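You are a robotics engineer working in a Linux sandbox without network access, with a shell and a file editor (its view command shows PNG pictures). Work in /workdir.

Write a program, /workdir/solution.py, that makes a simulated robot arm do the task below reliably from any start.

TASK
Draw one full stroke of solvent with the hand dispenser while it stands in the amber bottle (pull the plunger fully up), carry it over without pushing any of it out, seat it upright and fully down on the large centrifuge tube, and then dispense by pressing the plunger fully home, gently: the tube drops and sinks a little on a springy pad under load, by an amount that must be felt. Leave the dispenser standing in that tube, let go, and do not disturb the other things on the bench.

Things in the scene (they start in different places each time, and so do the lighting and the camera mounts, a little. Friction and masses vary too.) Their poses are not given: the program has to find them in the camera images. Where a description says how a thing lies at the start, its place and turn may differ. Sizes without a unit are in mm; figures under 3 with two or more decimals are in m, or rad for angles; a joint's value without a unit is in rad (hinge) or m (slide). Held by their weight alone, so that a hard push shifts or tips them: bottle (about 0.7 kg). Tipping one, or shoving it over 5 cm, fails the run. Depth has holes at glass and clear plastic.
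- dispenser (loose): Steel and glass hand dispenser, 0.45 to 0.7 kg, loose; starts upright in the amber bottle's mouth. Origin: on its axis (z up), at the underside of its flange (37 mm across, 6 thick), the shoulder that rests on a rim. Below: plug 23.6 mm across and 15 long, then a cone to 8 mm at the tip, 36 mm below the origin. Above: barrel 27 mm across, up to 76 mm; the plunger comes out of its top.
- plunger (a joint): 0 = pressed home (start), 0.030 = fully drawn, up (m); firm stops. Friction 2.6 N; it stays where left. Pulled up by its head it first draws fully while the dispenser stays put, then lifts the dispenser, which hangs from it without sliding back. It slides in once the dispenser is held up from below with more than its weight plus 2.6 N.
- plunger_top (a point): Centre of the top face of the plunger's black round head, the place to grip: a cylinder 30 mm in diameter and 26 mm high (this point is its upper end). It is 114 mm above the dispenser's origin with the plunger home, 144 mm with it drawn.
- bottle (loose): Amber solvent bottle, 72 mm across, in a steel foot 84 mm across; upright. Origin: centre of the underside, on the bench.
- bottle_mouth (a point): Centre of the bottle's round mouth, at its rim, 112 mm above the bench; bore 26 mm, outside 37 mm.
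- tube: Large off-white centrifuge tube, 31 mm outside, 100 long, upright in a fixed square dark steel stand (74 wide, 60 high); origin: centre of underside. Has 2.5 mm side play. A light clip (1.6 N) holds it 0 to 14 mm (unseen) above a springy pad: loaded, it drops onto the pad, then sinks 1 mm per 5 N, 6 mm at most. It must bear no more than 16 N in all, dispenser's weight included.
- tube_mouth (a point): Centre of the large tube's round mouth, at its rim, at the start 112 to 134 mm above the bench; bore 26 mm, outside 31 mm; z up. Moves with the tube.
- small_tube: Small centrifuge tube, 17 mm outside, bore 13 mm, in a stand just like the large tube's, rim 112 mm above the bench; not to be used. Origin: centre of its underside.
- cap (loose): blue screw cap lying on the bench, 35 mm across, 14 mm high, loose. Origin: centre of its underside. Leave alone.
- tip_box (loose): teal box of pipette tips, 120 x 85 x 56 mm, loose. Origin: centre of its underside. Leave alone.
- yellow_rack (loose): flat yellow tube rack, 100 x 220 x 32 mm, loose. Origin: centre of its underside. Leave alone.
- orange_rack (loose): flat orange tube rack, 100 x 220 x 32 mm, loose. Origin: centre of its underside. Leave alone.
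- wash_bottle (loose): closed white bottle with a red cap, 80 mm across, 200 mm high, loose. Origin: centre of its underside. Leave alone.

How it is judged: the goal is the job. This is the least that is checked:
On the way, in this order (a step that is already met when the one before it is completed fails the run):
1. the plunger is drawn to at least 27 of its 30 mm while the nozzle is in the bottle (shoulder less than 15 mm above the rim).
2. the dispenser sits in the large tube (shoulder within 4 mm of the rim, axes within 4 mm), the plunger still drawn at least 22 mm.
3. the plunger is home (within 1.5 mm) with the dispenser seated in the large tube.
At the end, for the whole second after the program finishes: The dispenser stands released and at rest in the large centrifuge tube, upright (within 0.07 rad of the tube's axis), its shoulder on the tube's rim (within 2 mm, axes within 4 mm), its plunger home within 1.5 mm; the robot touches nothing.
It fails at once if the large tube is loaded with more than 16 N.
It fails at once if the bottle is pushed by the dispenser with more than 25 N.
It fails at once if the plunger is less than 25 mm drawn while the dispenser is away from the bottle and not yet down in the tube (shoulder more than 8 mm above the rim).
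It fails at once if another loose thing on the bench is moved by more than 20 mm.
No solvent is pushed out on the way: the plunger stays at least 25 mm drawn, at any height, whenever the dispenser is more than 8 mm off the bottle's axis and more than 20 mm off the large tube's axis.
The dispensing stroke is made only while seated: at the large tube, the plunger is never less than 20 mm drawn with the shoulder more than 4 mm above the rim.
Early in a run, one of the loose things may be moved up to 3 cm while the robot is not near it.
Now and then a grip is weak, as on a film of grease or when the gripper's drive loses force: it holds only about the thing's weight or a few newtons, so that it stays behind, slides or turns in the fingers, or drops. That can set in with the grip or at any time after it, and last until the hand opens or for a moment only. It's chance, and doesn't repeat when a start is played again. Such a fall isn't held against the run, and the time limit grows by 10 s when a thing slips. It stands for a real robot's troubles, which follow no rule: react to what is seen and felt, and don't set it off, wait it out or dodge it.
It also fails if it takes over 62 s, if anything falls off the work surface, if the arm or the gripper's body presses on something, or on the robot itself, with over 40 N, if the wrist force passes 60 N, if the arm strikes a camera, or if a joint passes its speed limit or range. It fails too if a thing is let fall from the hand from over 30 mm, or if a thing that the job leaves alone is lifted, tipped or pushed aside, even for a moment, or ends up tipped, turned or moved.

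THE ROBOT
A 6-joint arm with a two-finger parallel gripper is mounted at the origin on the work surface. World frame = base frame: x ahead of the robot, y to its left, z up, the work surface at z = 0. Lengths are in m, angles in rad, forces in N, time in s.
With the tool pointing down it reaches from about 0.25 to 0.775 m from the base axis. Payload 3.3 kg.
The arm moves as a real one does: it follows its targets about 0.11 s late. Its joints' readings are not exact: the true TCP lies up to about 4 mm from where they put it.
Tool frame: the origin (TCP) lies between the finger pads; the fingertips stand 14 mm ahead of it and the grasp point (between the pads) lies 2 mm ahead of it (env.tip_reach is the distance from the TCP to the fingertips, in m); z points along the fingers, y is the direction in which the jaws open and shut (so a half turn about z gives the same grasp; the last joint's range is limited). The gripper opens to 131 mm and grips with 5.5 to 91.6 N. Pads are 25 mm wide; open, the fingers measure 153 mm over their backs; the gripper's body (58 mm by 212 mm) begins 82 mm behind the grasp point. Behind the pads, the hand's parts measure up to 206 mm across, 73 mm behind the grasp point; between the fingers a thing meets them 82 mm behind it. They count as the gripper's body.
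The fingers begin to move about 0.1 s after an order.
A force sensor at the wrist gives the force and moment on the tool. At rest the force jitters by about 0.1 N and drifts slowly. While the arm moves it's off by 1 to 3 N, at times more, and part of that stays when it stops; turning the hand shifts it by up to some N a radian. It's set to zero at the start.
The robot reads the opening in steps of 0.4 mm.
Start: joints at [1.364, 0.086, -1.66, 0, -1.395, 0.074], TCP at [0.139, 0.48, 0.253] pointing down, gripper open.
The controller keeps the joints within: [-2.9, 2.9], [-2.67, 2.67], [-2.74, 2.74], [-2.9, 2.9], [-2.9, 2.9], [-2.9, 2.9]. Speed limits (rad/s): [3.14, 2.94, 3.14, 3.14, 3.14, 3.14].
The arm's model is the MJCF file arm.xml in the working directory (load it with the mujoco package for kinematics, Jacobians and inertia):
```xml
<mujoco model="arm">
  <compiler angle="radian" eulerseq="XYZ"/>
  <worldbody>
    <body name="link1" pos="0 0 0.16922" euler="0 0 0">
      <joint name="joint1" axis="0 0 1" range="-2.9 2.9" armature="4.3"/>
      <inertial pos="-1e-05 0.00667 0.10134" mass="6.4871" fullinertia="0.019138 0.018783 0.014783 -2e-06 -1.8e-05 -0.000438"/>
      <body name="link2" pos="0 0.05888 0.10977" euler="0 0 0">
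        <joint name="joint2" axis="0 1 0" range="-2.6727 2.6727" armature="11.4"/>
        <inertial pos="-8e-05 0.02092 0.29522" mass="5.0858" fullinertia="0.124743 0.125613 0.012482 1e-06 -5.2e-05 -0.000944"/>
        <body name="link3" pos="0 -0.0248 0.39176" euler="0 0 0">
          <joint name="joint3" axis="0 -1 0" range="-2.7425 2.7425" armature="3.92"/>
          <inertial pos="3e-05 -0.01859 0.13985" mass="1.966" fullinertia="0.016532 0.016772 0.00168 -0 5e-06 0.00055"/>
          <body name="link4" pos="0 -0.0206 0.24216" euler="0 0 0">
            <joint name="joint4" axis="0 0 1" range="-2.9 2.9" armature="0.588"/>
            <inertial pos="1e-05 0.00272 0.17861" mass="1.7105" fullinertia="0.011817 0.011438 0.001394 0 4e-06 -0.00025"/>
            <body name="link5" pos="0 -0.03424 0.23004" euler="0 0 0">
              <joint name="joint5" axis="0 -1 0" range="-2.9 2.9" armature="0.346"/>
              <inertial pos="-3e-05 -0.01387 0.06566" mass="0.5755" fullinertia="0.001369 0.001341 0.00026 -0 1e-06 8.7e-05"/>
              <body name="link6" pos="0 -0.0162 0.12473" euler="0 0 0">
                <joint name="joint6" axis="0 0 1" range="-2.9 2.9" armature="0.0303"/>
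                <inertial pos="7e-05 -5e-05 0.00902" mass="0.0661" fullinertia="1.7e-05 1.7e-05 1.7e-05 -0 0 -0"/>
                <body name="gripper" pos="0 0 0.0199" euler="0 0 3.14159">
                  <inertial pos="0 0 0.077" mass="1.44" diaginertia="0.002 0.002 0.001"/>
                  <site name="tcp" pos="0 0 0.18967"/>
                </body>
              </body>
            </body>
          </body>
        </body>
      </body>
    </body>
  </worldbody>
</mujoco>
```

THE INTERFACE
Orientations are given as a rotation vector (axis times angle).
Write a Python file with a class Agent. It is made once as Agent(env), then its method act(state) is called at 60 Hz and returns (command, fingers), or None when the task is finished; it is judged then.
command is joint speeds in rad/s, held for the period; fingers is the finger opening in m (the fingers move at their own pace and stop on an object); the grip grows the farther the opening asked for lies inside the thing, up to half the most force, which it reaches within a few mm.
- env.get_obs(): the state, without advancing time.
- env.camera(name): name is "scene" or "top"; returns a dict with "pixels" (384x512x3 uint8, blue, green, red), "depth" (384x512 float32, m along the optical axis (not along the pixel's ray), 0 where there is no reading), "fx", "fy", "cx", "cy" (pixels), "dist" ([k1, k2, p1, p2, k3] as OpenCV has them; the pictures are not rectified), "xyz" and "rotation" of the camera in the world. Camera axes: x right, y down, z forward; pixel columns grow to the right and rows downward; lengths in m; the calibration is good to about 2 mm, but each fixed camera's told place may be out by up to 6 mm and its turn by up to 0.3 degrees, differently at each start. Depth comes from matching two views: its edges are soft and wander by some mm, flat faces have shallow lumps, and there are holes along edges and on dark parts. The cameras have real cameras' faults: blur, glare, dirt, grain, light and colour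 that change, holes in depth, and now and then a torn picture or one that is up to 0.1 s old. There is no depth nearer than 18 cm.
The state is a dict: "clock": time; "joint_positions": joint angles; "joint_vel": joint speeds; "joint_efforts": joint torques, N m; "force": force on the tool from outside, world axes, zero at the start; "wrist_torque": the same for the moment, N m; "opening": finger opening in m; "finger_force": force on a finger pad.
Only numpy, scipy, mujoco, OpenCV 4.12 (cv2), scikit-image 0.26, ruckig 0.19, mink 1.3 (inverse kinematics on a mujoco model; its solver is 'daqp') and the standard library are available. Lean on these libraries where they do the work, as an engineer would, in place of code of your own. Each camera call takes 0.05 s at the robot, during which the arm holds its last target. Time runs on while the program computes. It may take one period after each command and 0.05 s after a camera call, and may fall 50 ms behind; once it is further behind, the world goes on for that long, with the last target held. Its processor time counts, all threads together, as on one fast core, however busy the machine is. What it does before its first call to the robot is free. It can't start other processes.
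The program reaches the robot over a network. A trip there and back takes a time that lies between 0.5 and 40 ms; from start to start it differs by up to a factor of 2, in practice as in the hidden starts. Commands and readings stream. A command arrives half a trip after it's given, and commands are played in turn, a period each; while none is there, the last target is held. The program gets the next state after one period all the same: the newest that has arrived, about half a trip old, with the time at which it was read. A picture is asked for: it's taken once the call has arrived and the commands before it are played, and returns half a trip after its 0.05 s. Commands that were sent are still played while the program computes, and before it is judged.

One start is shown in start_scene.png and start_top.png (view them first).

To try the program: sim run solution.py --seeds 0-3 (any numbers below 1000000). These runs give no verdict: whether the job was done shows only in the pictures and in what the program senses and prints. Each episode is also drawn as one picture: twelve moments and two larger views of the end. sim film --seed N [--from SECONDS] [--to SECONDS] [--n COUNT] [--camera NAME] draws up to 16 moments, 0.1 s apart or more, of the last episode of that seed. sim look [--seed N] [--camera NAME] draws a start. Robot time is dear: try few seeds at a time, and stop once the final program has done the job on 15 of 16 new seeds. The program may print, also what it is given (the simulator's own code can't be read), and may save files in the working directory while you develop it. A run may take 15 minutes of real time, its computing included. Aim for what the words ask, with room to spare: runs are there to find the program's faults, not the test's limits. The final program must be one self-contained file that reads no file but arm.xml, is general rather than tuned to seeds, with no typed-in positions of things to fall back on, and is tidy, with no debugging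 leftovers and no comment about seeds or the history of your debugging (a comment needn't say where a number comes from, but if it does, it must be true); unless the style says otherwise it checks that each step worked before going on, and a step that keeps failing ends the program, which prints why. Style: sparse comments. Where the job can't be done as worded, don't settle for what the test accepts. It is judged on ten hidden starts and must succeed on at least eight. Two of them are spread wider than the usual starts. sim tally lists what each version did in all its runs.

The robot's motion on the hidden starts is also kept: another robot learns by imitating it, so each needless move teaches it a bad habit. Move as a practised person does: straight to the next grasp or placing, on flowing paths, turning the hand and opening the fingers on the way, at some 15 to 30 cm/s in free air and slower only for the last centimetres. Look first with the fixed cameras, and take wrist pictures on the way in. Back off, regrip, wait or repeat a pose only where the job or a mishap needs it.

View /workdir/start_scene.png

View /workdir/start_top.png

```bash
cd /workdir; ls -la; cat arm.xml; sim --help; sim run --help; sim look --help; sim film --help; nproc; python -V
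```

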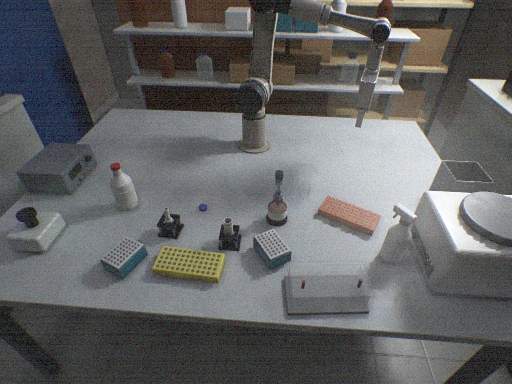

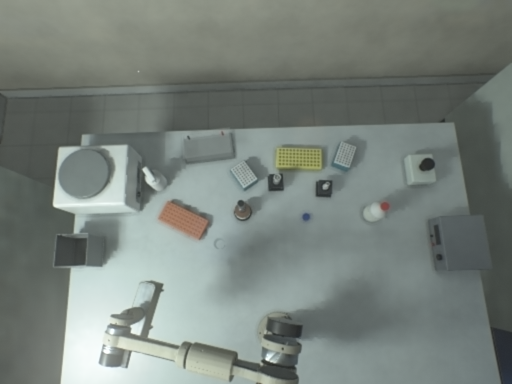

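```text
total 584
drwxr-xr-x  3 agent agent   4096 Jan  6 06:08 .
drwxr-xr-x 23 root  root    4096 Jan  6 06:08 ..
-rw-r--r--  1 agent agent   2087 Jan  1  1970 arm.xml
drwxr-xr-x  2 agent agent   4096 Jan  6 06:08 pics
-rw-r--r--  1 agent agent 398244 Jan  1  1970 start_scene.png
-rw-r--r--  1 agent agent 176540 Jan  1  1970 start_top.png
<mujoco model="arm">
  <compiler angle="radian" eulerseq="XYZ"/>
  <worldbody>
    <body name="link1" pos="0 0 0.16922" euler="0 0 0">
      <joint name="joint1" axis="0 0 1" range="-2.9 2.9" armature="4.3"/>
      <inertial pos="-1e-05 0.00667 0.10134" mass="6.4871" fullinertia="0.019138 0.018783 0.014783 -2e-06 -1.8e-05 -0.000438"/>
      <body name="link2" pos="0 0.05888 0.10977" euler="0 0 0">
        <joint name="joint2" axis="0 1 0" range="-2.6727 2.6727" armature="11.4"/>
        <inertial pos="-8e-05 0.02092 0.29522" mass="5.0858" fullinertia="0.124743 0.125613 0.012482 1e-06 -5.2e-05 -0.000944"/>
        <body name="link3" pos="0 -0.0248 0.39176" euler="0 0 0">
          <joint name="joint3" axis="0 -1 0" range="-2.7425 2.7425" armature="3.92"/>
          <inertial pos="3e-05 -0.01859 0.13985" mass="1.966" fullinertia="0.016532 0.016772 0.00168 -0 5e-06 0.00055"/>
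          <body name="link4" pos="0 -0.0206 0.24216" euler="0 0 0">
            <joint name="joint4" axis="0 0 1" range="-2.9 2.9" armature="0.588"/>
            <inertial pos="1e-05 0.00272 0.17861" mass="1.7105" fullinertia="0.011817 0.011438 0.001394 0 4e-06 -0.00025"/>
            <body name="link5" pos="0 -0.03424 0.23004" euler="0 0 0">
              <joint name="joint5" axis="0 -1 0" range="-2.9 2.9" armature="0.346"/>
              <inertial pos="-3e-05 -0.01387 0.06566" mass="0.5755" fullinertia="0.001369 0.001341 0.00026 -0 1e-06 8.7e-05"/>
              <body name="link6" pos="0 -0.0162 0.12473" euler="0 0 0">
                <joint name="joint6" axis="0 0 1" range="-2.9 2.9" armature="0.0303"/>
                <inertial pos="7e-05 -5e-05 0.00902" mass="0.0661" fullinertia="1.7e-05 1.7e-05 1.7e-05 -0 0 -0"/>
                <body name="gripper" pos="0 0 0.0199" euler="0 0 3.14159">
                  <inertial pos="0 0 0.077" mass="1.44" diaginertia="0.002 0.002 0.001"/>
                  <site name="tcp" pos="0 0 0.18967"/>
                </body>
              </body>
            </body>
          </body>
        </body>
      </body>
    </body>
  </worldbody>
</mujoco>usage: sim [-h] {run,look,film,tally} ...

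positional arguments:
  {run,look,film,tally}

options:
  -h, --help            show this help message and exit
usage: sim run [-h] [--seeds SEEDS] [--film] program

positional arguments:
  program

options:
  -h, --help     show this help message and exit
  --seeds SEEDS
  --film
usage: sim look [-h] [--seed SEED] [--camera CAMERA]

options:
  -h, --help       show this help message and exit
  --seed SEED
  --camera CAMERA
usage: sim film [-h] [--seed SEED] [--from START] [--to STOP] [--n N]
                [--camera CAMERA]

options:
  -h, --help       show this help message and exit
  --seed SEED
  --from START
  --to STOP
  --n N
  --camera CAMERA
4
Python 3.13.15
```

```bash
cd /workdir; mkdir -p dev data; cat > dev/cap.py <<'E'
import numpy as np, pickle, time, os
class Agent:
    def __init__(s, env):
        s.env=env; s.n=0; s.d={'scene':[],'top':[],'st':[]}
    def act(s, st):
        s.d['st'].append(st)
        s.n+=1
        if s.n==1:
            print(st, s.env.tip_reach, [a for a in dir(s.env) if not a.startswith('_')])
            for i in range(5):
                for c in ('scene','top'):
                    s.d[c].append(s.env.camera(c))
            for c in ('scene','top'):
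                print({k:v for k,v in s.d[c][0].items() if k not in('pixels','depth')})
        if s.n>10:
            k=len([f for f in os.listdir('/workdir/data') if f.startswith('cap')])
            pickle.dump(s.d,open('/workdir/data/cap%d_%d.pkl'%(k,os.getpid()),'wb'))
            print('saved',k,os.getpid(),[round(x['clock'],3) for x in s.d['st']])
            return None
        return np.zeros(6), 0.131
E
time sim run dev/cap.py --seeds 0-3; ls data pics
```

```text
seed 0: ran (1.98 s)
  peaks (forces smoothed over 0.04 s; joint_speed as a share of its limit): {'wrist_N': 0.02, 'joint_speed': 0.0}
  printed:
    {'clock': 0.0, 'joint_positions': array([ 1.36398995e+00,  8.64890781e-02, -1.66076944e+00,  1.18250590e-04,
           -1.39519904e+00,  7.39731441e-02]), 'joint_vel': array([ 1.19885100e-03, -6.71594016e-04, -2.27760029e-03, -1.04081588e-03,
           -1.82471240e-03, -2.84242994e-05]), 'joint_efforts': array([ 4.75007057e-02, -2.20931334e+01,  2.30344466e+01, -1.04659640e+00,
           -1.78333975e-02,  2.42319841e-02]), 'force': array([0., 0., 0.]), 'wrist_torque': array([-3.80336586e-05, -5.35145728e-04,  3.23715216e-04]), 'finger_force': 0.0, 'opening': 0.131196} 0.014 ['MotionError', 'camera', 'get_obs', 'tip_reach']
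    {'fx': 312.56, 'fy': 312.12, 'cx': 259.212, 'cy': 193.892, 'dist': array([-0.05513,  0.06234, -0.00062,  0.00087, -0.02063]), 'xyz': array([1.41145121, 0.13303967, 0.86668463]), 'rotation': array([-1.64985573, -1.80048192,  0.8072413 ])}
    {'fx': 351.616, 'fy': 351.616, 'cx': 255.5, 'cy': 191.5, 'dist': array([-0.05,  0.06,  0.  ,  0.  ,  0.  ]), 'xyz': array([0.27446791, 0.05591867, 1.65188245]), 'rotation': array([-2.08517578,  2.12870131, -0.22893607])}
    saved 2 904 [0.0, 0.533, 0.55, 0.567, 0.583, 0.6, 0.617, 0.633, 0.65, 0.667, 0.683]
seed 1: ran (1.97 s)
  peaks (forces smoothed over 0.04 s; joint_speed as a share of its limit): {'wrist_N': 0.02, 'joint_speed': 0.0}
  printed:
    {'clock': 0.0, 'joint_positions': array([ 1.36400242e+00,  8.65005020e-02, -1.66078682e+00,  1.05842678e-04,
           -1.39519552e+00,  7.40061156e-02]), 'joint_vel': array([-0.00039509,  0.00045202, -0.00193764, -0.00017744,  0.00261073,
            0.00198276]), 'joint_efforts': array([  0.06063279, -22.17254302,  23.06441861,  -1.03760316,
             0.0490848 ,   0.05640201]), 'force': array([0., 0., 0.]), 'wrist_torque': array([0.00620264, 0.00413486, 0.00233722]), 'finger_force': 0.0, 'opening': 0.131196} 0.014 ['MotionError', 'camera', 'get_obs', 'tip_reach']
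    {'fx': 312.56, 'fy': 312.12, 'cx': 259.212, 'cy': 193.892, 'dist': array([-0.05513,  0.06234, -0.00062,  0.00087, -0.02063]), 'xyz': array([1.41424463, 0.11162591, 0.82831006]), 'rotation': array([-1.66267189, -1.75171554,  0.80628473])}
    {'fx': 351.616, 'fy': 351.616, 'cx': 255.5, 'cy': 191.5, 'dist': array([-0.05,  0.06,  0.  ,  0.  ,  0.  ]), 'xyz': array([0.25696189, 0.06649122, 1.67294185]), 'rotation': array([-2.06362796,  2.13855413, -0.22813113])}
    saved 3 907 [0.0, 0.525, 0.542, 0.558, 0.575, 0.592, 0.608, 0.625, 0.642, 0.658, 0.675]
seed 2: ran (1.97 s)
  peaks (forces smoothed over 0.04 s; joint_speed as a share of its limit): {'wrist_N': 0.02, 'joint_speed': 0.0}
  printed:
    {'clock': 0.0, 'joint_positions': array([ 1.36401920e+00,  8.65009286e-02, -1.66077880e+00,  1.17088161e-04,
           -1.39520908e+00,  7.40161162e-02]), 'joint_vel': array([-0.00068253, -0.00098708,  0.00149642,  0.00075013,  0.00149387,
           -0.00172328]), 'joint_efforts': array([ 4.77182524e-02, -2.22259231e+01,  2.30320801e+01, -1.04780363e+00,
           -1.23385160e-02, -4.36125477e-02]), 'force': array([0., 0., 0.]), 'wrist_torque': array([-9.52176118e-05,  9.01108557e-04,  6.79520062e-04]), 'finger_force': 0.0, 'opening': 0.131196} 0.014 ['MotionError', 'camera', 'get_obs', 'tip_reach']
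    {'fx': 312.56, 'fy': 312.12, 'cx': 259.212, 'cy': 193.892, 'dist': array([-0.05513,  0.06234, -0.00062,  0.00087, -0.02063]), 'xyz': array([1.43075953, 0.13919659, 0.85245388]), 'rotation': array([-1.6579547 , -1.79659418,  0.83809274])}
    {'fx': 351.616, 'fy': 351.616, 'cx': 255.5, 'cy': 191.5, 'dist': array([-0.05,  0.06,  0.  ,  0.  ,  0.  ]), 'xyz': array([0.26839128, 0.08344652, 1.67825125]), 'rotation': array([-2.03252447,  2.18383126, -0.24450597])}
    saved 1 905 [0.0, 0.525, 0.542, 0.558, 0.575, 0.592, 0.608, 0.625, 0.642, 0.658, 0.675]
seed 3: ran (1.97 s)
  peaks (forces smoothed over 0.04 s; joint_speed as a share of its limit): {'wrist_N': 0.02, 'joint_speed': 0.0}
  printed:
    {'clock': 0.0, 'joint_positions': array([ 1.36400711e+00,  8.64986857e-02, -1.66079125e+00,  1.15671559e-04,
           -1.39517874e+00,  7.39995475e-02]), 'joint_vel': array([-0.00106212,  0.00119736,  0.00028291,  0.00120896, -0.00035813,
           -0.00118199]), 'joint_efforts': array([-2.96626115e-03, -2.23156069e+01,  2.30184373e+01, -9.79864203e-01,
            1.62378638e-02, -8.67528821e-03]), 'force': array([0., 0., 0.]), 'wrist_torque': array([-0.004883  ,  0.00076481,  0.00372243]), 'finger_force': 0.0, 'opening': 0.131196} 0.014 ['MotionError', 'camera', 'get_obs', 'tip_reach']
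    {'fx': 312.56, 'fy': 312.12, 'cx': 259.212, 'cy': 193.892, 'dist': array([-0.05513,  0.06234, -0.00062,  0.00087, -0.02063]), 'xyz': array([1.42998337, 0.12375586, 0.85372877]), 'rotation': array([-1.65939849, -1.79037091,  0.8215908 ])}
    {'fx': 351.616, 'fy': 351.616, 'cx': 255.5, 'cy': 191.5, 'dist': array([-0.05,  0.06,  0.  ,  0.  ,  0.  ]), 'xyz': array([0.281421  , 0.06664827, 1.67916158]), 'rotation': array([-2.14008029,  2.09191392, -0.20364621])}
    saved 0 908 [0.0, 0.525, 0.542, 0.558, 0.575, 0.592, 0.608, 0.625, 0.642, 0.658, 0.675]
seed 0 drawn, picture: /workdir/pics/film_4_0.png
seed 1 drawn, picture: /workdir/pics/film_4_1.png
seed 2 drawn, picture: /workdir/pics/film_4_2.png
seed 3 drawn, picture: /workdir/pics/film_4_3.png
4 run
data:
cap0_908.pkl
cap1_905.pkl
cap2_904.pkl
cap3_907.pkl

pics:
film_4_0.png
film_4_1.png
film_4_2.png
film_4_3.png

real	0m10.838s
user	0m0.022s
sys	0m0.015s
```

```bash
cd /workdir; mv data/cap2_904.pkl data/s0.pkl; mv data/cap3_907.pkl data/s1.pkl; mv data/cap1_905.pkl data/s2.pkl; mv data/cap0_908.pkl data/s3.pkl
cat > dev/common.py <<'E'
import numpy as np, cv2, pickle
from scipy.spatial.transform import Rotation as Ro
def load(n): return pickle.load(open(f'/workdir/data/{n}.pkl','rb'))
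def K(c): return np.array([[c['fx'],0,c['cx']],[0,c['fy'],c['cy']],[0,0,1.]])
def proj(c,P):
    R=Ro.from_rotvec(c['rotation']).as_matrix()
    p=(np.asarray(P,float).reshape(-1,3)-c['xyz'])@R
    return cv2.projectPoints(p,np.zeros(3),np.zeros(3),K(c),c['dist'])[0].reshape(-1,2)
def cloud(c,d=None):
    if d is None: d=c['depth']
    u,v=np.meshgrid(np.arange(512.),np.arange(384.))
    n=cv2.undistortPoints(np.stack([u,v],-1).reshape(-1,1,2),K(c),c['dist']).reshape(384,512,2)
    r=np.concatenate([n,np.ones((384,512,1))],-1)@Ro.from_rotvec(c['rotation']).as_matrix().T
    P=c['xyz']+r*d[...,None]; P[d==0]=np.nan
    return P
E
cat > dev/v1.py <<'E'
from common import *
import sys
for n in sys.argv[1:]:
    d=load(n); rows=[]
    for cam,(x0,x1,y0,y1) in (('scene',(130,330,150,270)),('top',(190,390,130,250))):
        c=d[cam][0]
        im=np.mean([x['pixels'] for x in d[cam]],0).astype(np.uint8)
        z=cloud(c)[...,2]
        zi=cv2.applyColorMap(np.clip(np.nan_to_num((z+.02)/.27*255),0,255).astype(np.uint8),cv2.COLORMAP_TURBO); zi[np.isnan(z)]=0
        rows.append(np.hstack([cv2.resize(im[y0:y1,x0:x1],None,fx=5,fy=5,interpolation=cv2.INTER_CUBIC),cv2.resize(zi[y0:y1,x0:x1],None,fx=5,fy=5,interpolation=cv2.INTER_NEAREST)]))
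    cv2.imwrite(f'/workdir/data/v_{n}.png',np.vstack(rows))
E
cd dev; python v1.py s0 s1 s2 s3
```

View /workdir/data/v_s0.png

View /workdir/data/v_s1.png

View /workdir/pics/film_4_2.png

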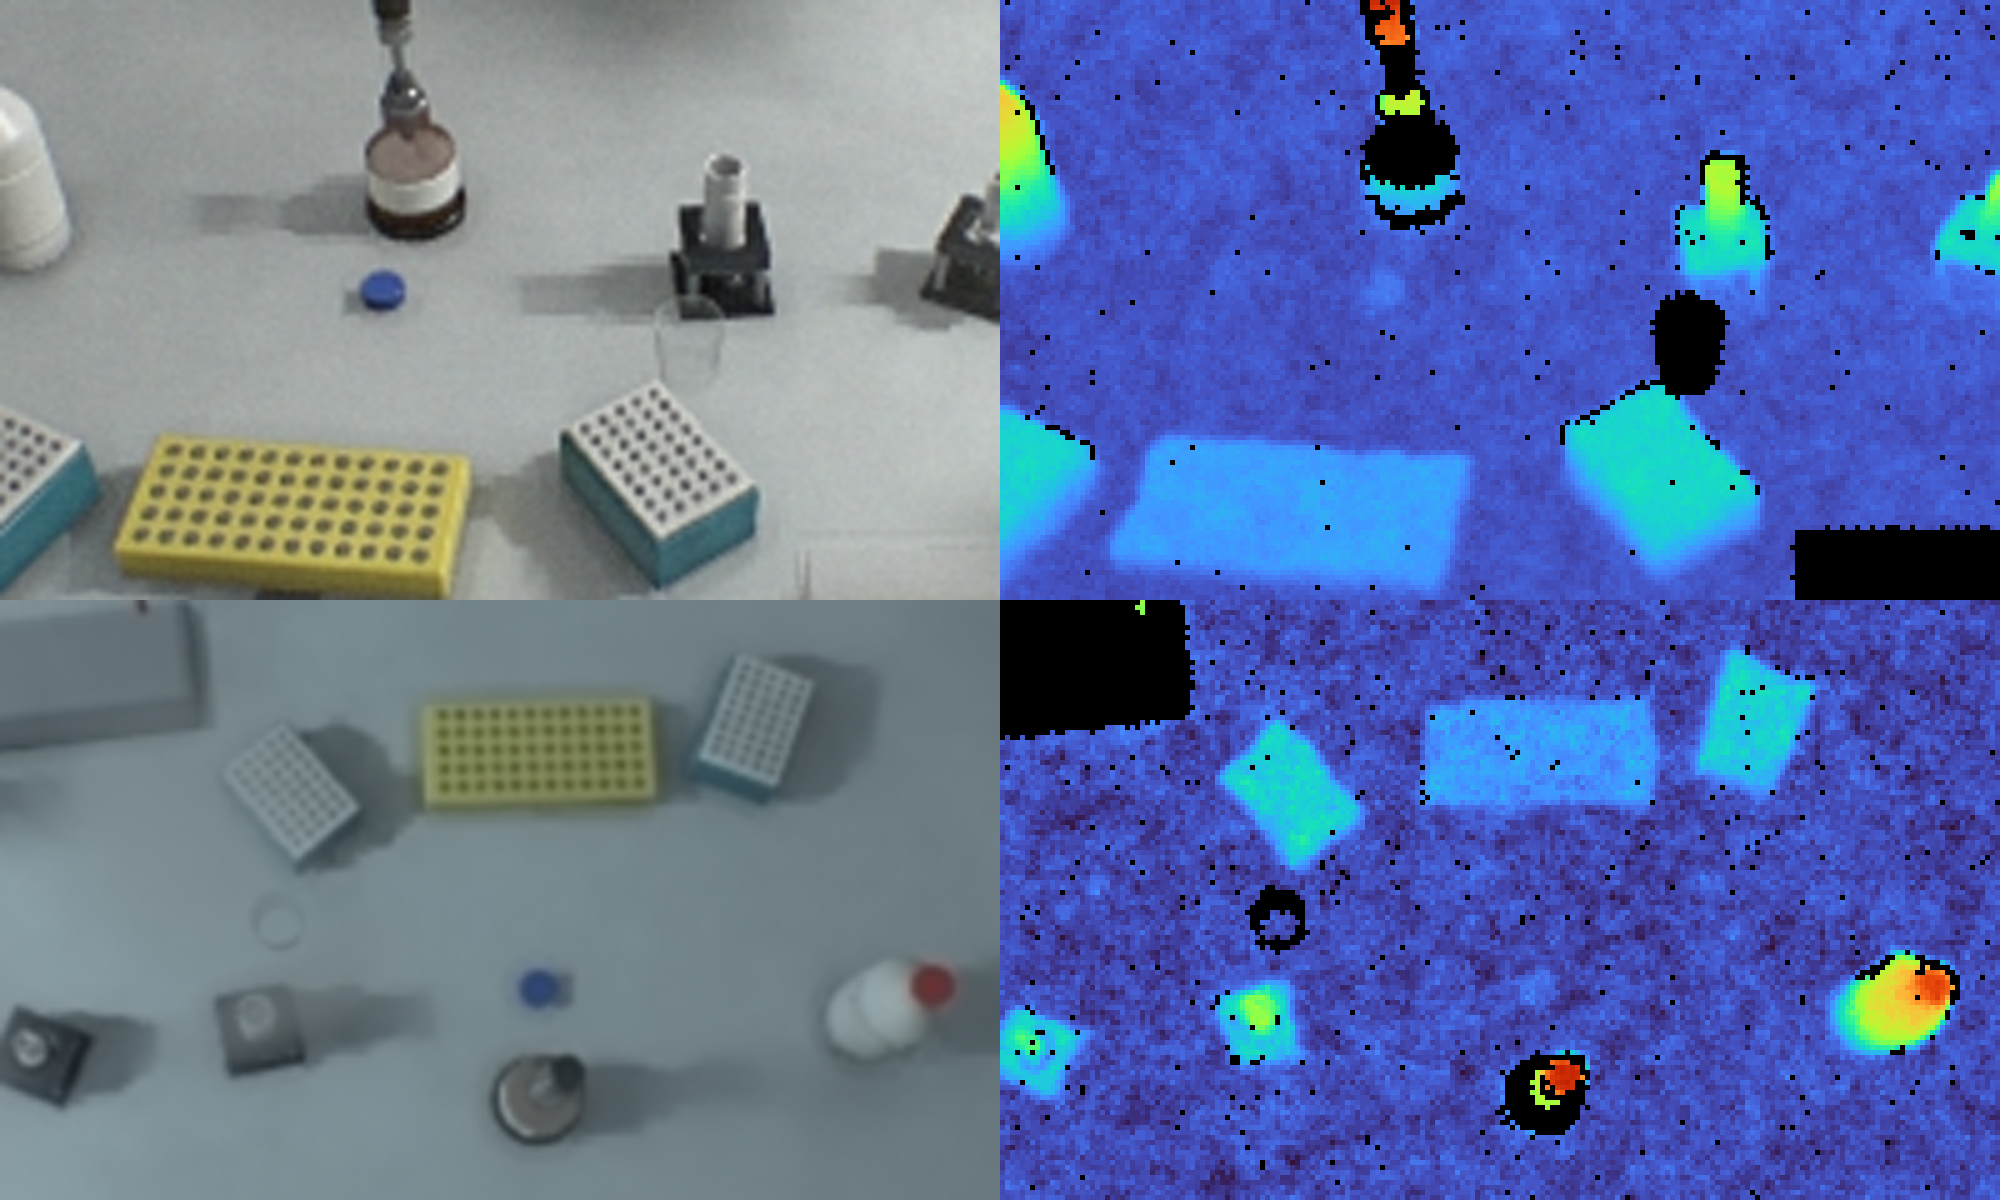

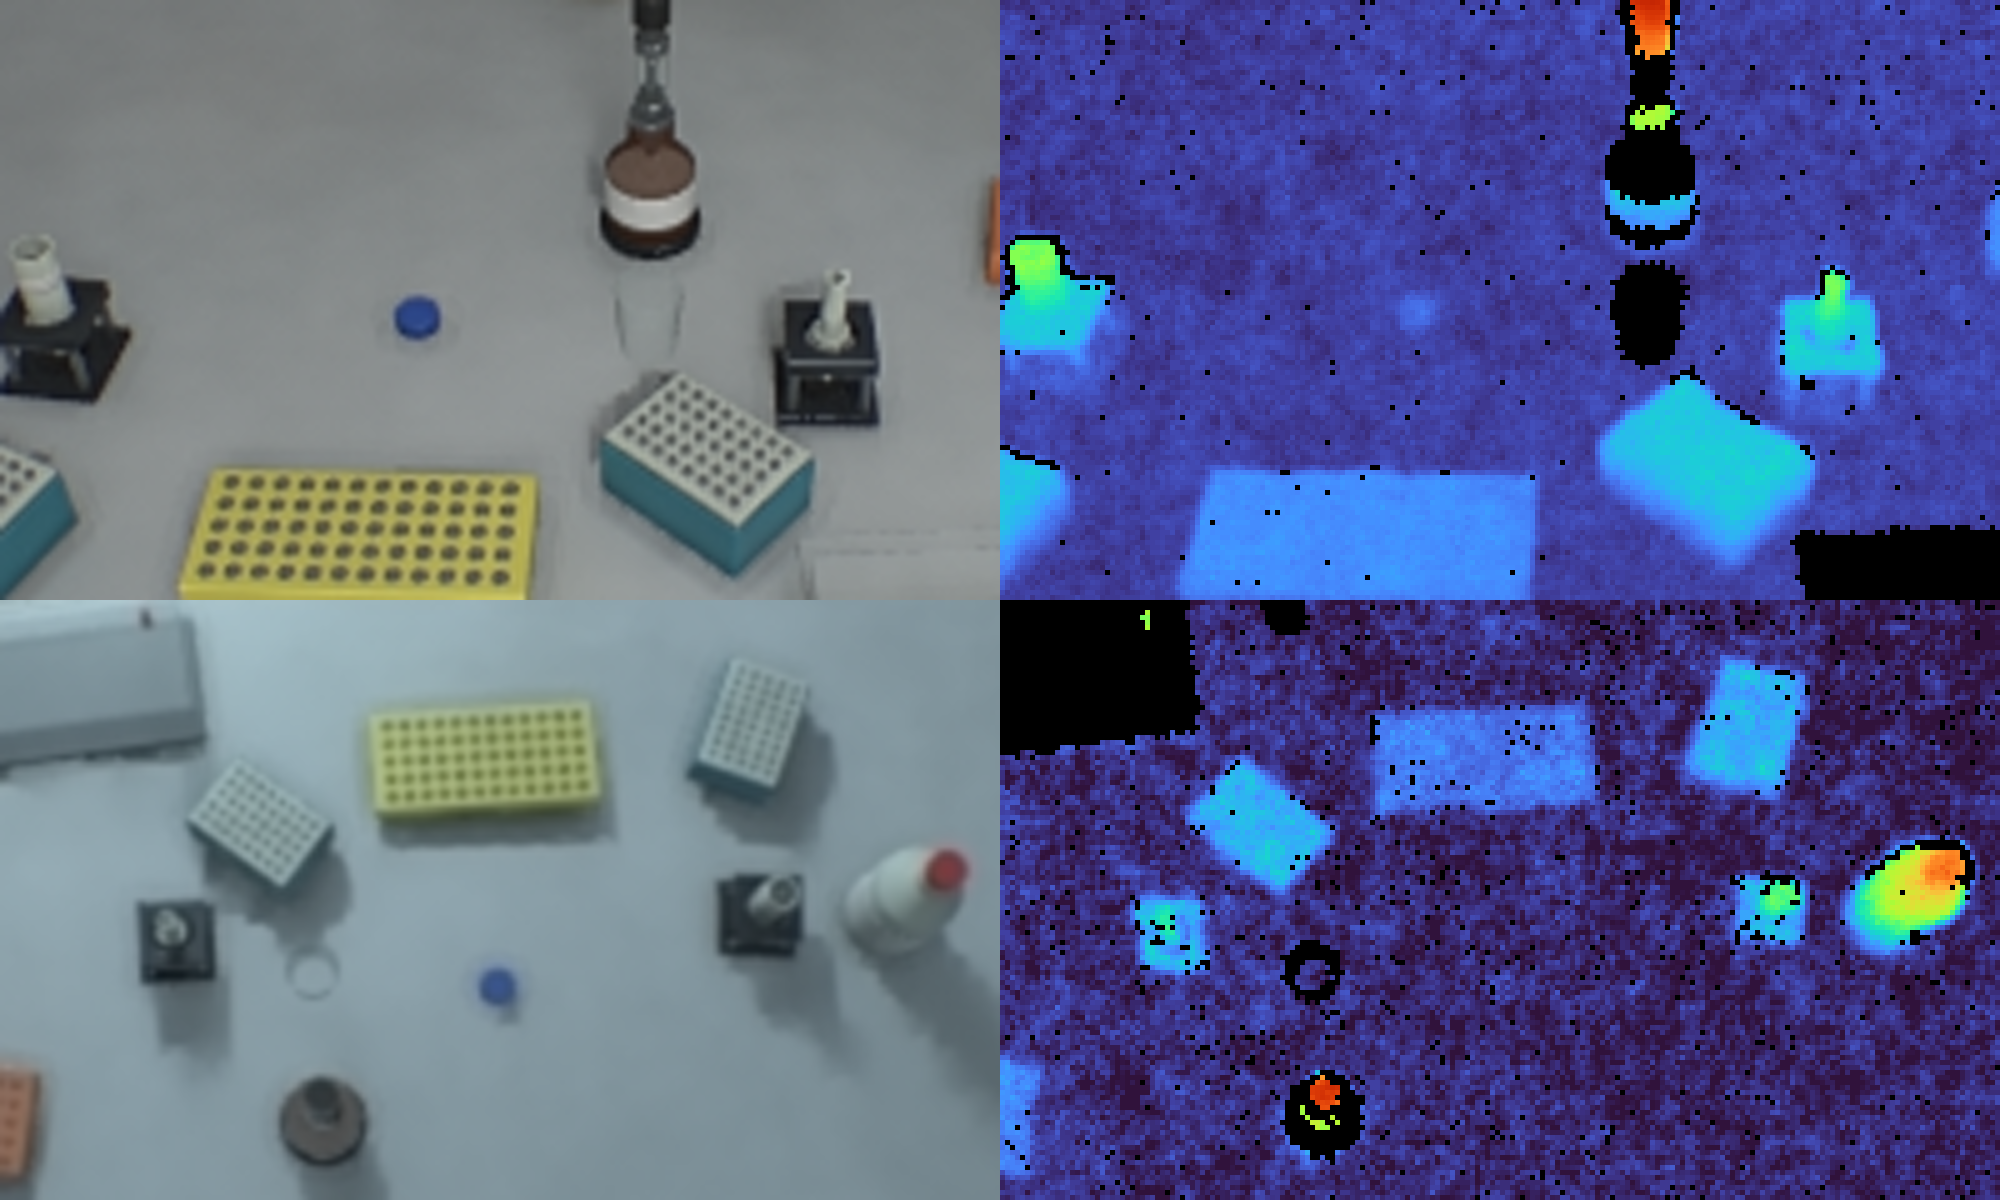

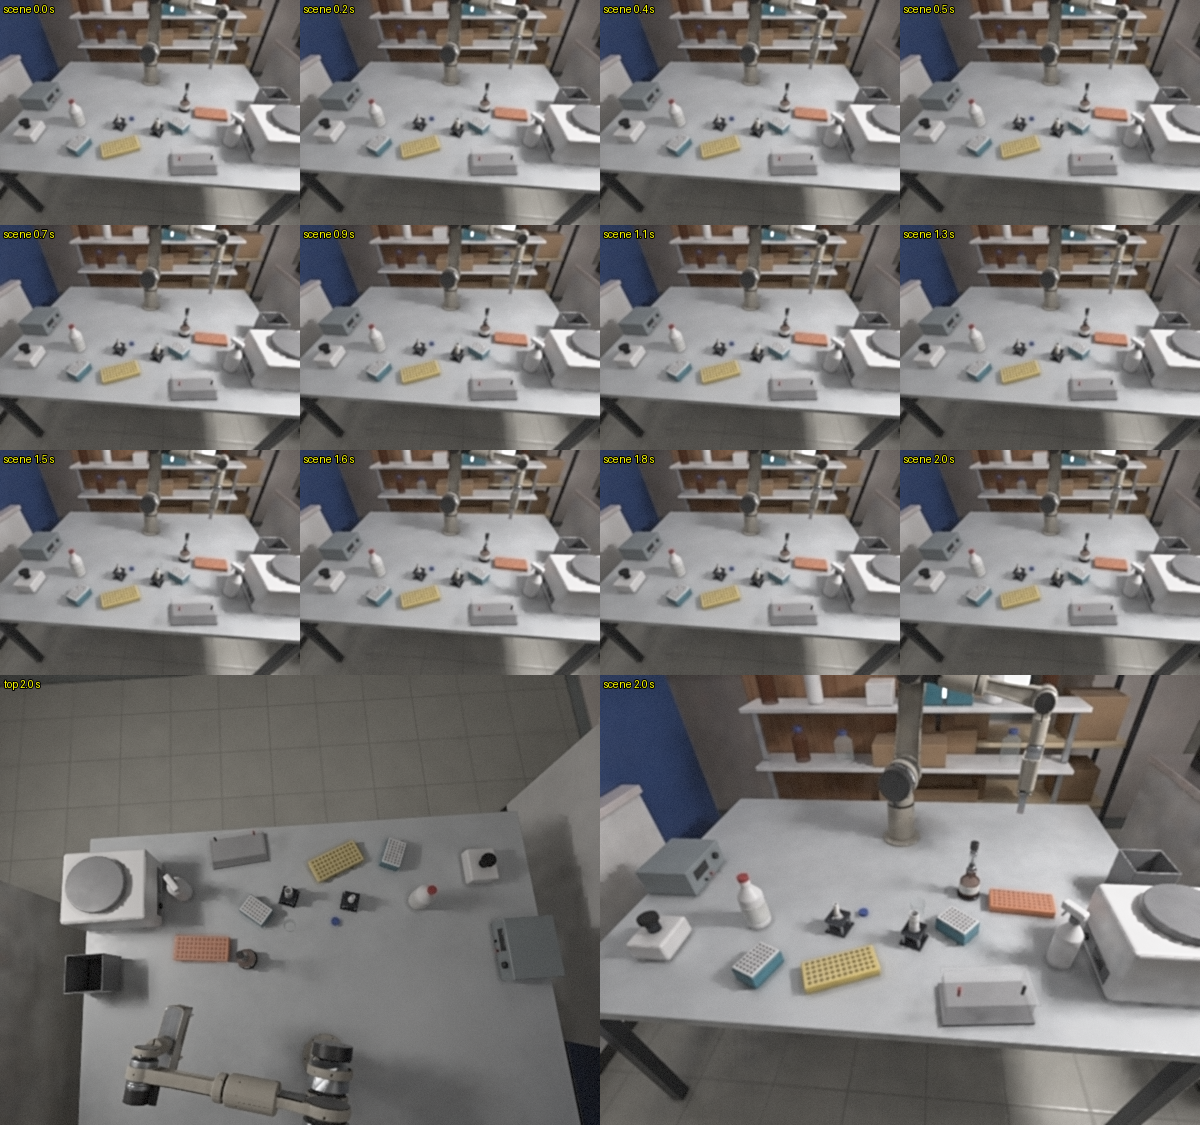

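```bash
cd /workdir; cat > dev/cap.py <<'E'
import numpy as np, pickle
class Agent:
    def __init__(s, env):
        s.env=env; s.d={'scene':[],'top':[],'st':[]}
    def act(s, st):
        s.d['st'].append(st)
        for i in range(3):
            for c in ('scene','top'):
                s.d[c].append(s.env.camera(c))
        k='%.5f'%s.d['scene'][0]['xyz'][0]
        pickle.dump(s.d,open('/workdir/data/k%s.pkl'%k,'wb'))
        print('KEY',k)
        return None
E
sim run dev/cap.py --seeds 4-15 | awk '/^seed .*: /{s=$2; sub(":","",s)} /KEY/{print "mv data/k"$2".pkl data/s"s".pkl"}' | sh; ls data
cat > dev/v2.py <<'E'
from common import *
ims=[]
for i in range(16):
    d=load(f's{i}'); row=[]
    for cam in ('scene','top'):
        c=d[cam][0]; D=np.stack([x['depth'] for x in d[cam]]); dm=np.where((D>0).all(0),D.mean(0),0)
        P=cloud(c,dm); m=(abs(P[...,2])<.03)&(P[...,0]>-.2)&(P[...,0]<.85)&(abs(P[...,1])<.7)
        Q=P[m]; A=np.c_[np.ones(len(Q)),Q[:,0]-.5,Q[:,1]]; w=np.ones(len(Q),bool)
        for k in range(5):
            co=np.linalg.lstsq(A[w],Q[w,2],rcond=None)[0]; r=Q[:,2]-A@co; w=abs(r)<2.5*r[w].std()
        print(i,cam,np.round(co*1000,1),'res',round(r[w].std()*1000,1),'temporal',round(D.std(0,ddof=1)[m].mean()*1000,1),end=' | ')
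        z=P[...,2]-co[0]-co[1]*(P[...,0]-.5)-co[2]*P[...,1]
        zi=cv2.applyColorMap(np.clip(np.nan_to_num((z+.01)/.02*255),0,255).astype(np.uint8),cv2.COLORMAP_TURBO); zi[np.isnan(z)]=0
        row.append(zi)
    print()
    ims.append(np.vstack(row))
cv2.imwrite('/workdir/data/a.png',np.hstack(ims[:4]))
t=[load(f's{i}')['scene'][0]['pixels'][100:330,60:452] for i in range(16)]
cv2.imwrite('/workdir/data/b.png',cv2.resize(np.vstack([np.hstack(t[i:i+4]) for i in range(0,16,4)]),None,fx=1.27,fy=1.27,interpolation=cv2.INTER_CUBIC))
E
cd dev; python v2.py
```

View /workdir/data/a.png

View /workdir/data/b.png

```text
s0.pkl
s1.pkl
s10.pkl
s11.pkl
s12.pkl
s13.pkl
s14.pkl
s15.pkl
s2.pkl
s3.pkl
s4.pkl
s5.pkl
s6.pkl
s7.pkl
s8.pkl
s9.pkl
v_s0.png
v_s1.png
v_s2.png
v_s3.png
0 scene [ 6.  -4.3  3.9] res 1.8 temporal 4.3 | 0 top [2.  0.2 1.3] res 2.9 temporal 5.2 | 
1 scene [-2.6  1.6  2.9] res 1.7 temporal 4.1 | 1 top [-10.6  -1.1   5.5] res 3.1 temporal 5.4 | 
2 scene [-2.4  0.8  5.5] res 1.7 temporal 4.3 | 2 top [3.6 3.5 0.6] res 3.0 temporal 5.3 | 
3 scene [-0.2  2.1 -1.9] res 1.8 temporal 4.3 | 3 top [ 3.8 -0.3 -3.4] res 3.0 temporal 5.4 | 
4 scene [ 5.5 -2.3  1.4] res 2.1 temporal 4.1 | 4 top [-5.9 -1.4 -0.4] res 3.7 temporal 5.1 | 
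5 scene [ 5.9 -1.8 -1.9] res 2.0 temporal 4.0 | 5 top [-1.4 -0.4  0.9] res 3.6 temporal 5.0 | 
6 scene [0.4 2.2 0.1] res 2.1 temporal 4.1 | 6 top [-3.9  0.6 -4. ] res 3.6 temporal 5.0 | 
7 scene [ 3.4 -2.8  1. ] res 1.9 temporal 3.9 | 7 top [ 0.   3.5 -0.9] res 3.5 temporal 5.0 | 
8 scene [-2.5  2.8 -4.1] res 2.0 temporal 4.1 | 8 top [4.5 0.4 0.1] res 3.6 temporal 5.0 | 
9 scene [-2.7  1.6  4.5] res 2.0 temporal 4.0 | 9 top [-3.4  0.5 -0.3] res 3.7 temporal 5.1 | 
10 scene [-0.1  3.3  2. ] res 2.1 temporal 4.1 | 10 top [ 1.8 -1.   3.6] res 3.6 temporal 5.1 | 
11 scene [ 0.4 -2.6 -0.9] res 2.1 temporal 4.1 | 11 top [ 2.8 -2.7 -0.4] res 3.6 temporal 5.1 | 
12 scene [-9.8  4.4 -2.8] res 2.1 temporal 4.1 | 12 top [-1.9  2.8  3.5] res 3.6 temporal 5.0 | 
13 scene [-3.2  2.7 -1.1] res 2.1 temporal 4.2 | 13 top [ 1.4  3.2 -0. ] res 3.6 temporal 5.1 | 
14 scene [-0.5  1.4  4.5] res 2.0 temporal 4.1 | 14 top [ 3.4 -0.2 -1.4] res 3.6 temporal 5.0 | 
15 scene [-5.8  1.2  3.9] res 2.0 temporal 3.9 | 15 top [-2.9 -3.   2.3] res 3.6 temporal 5.1 |
```

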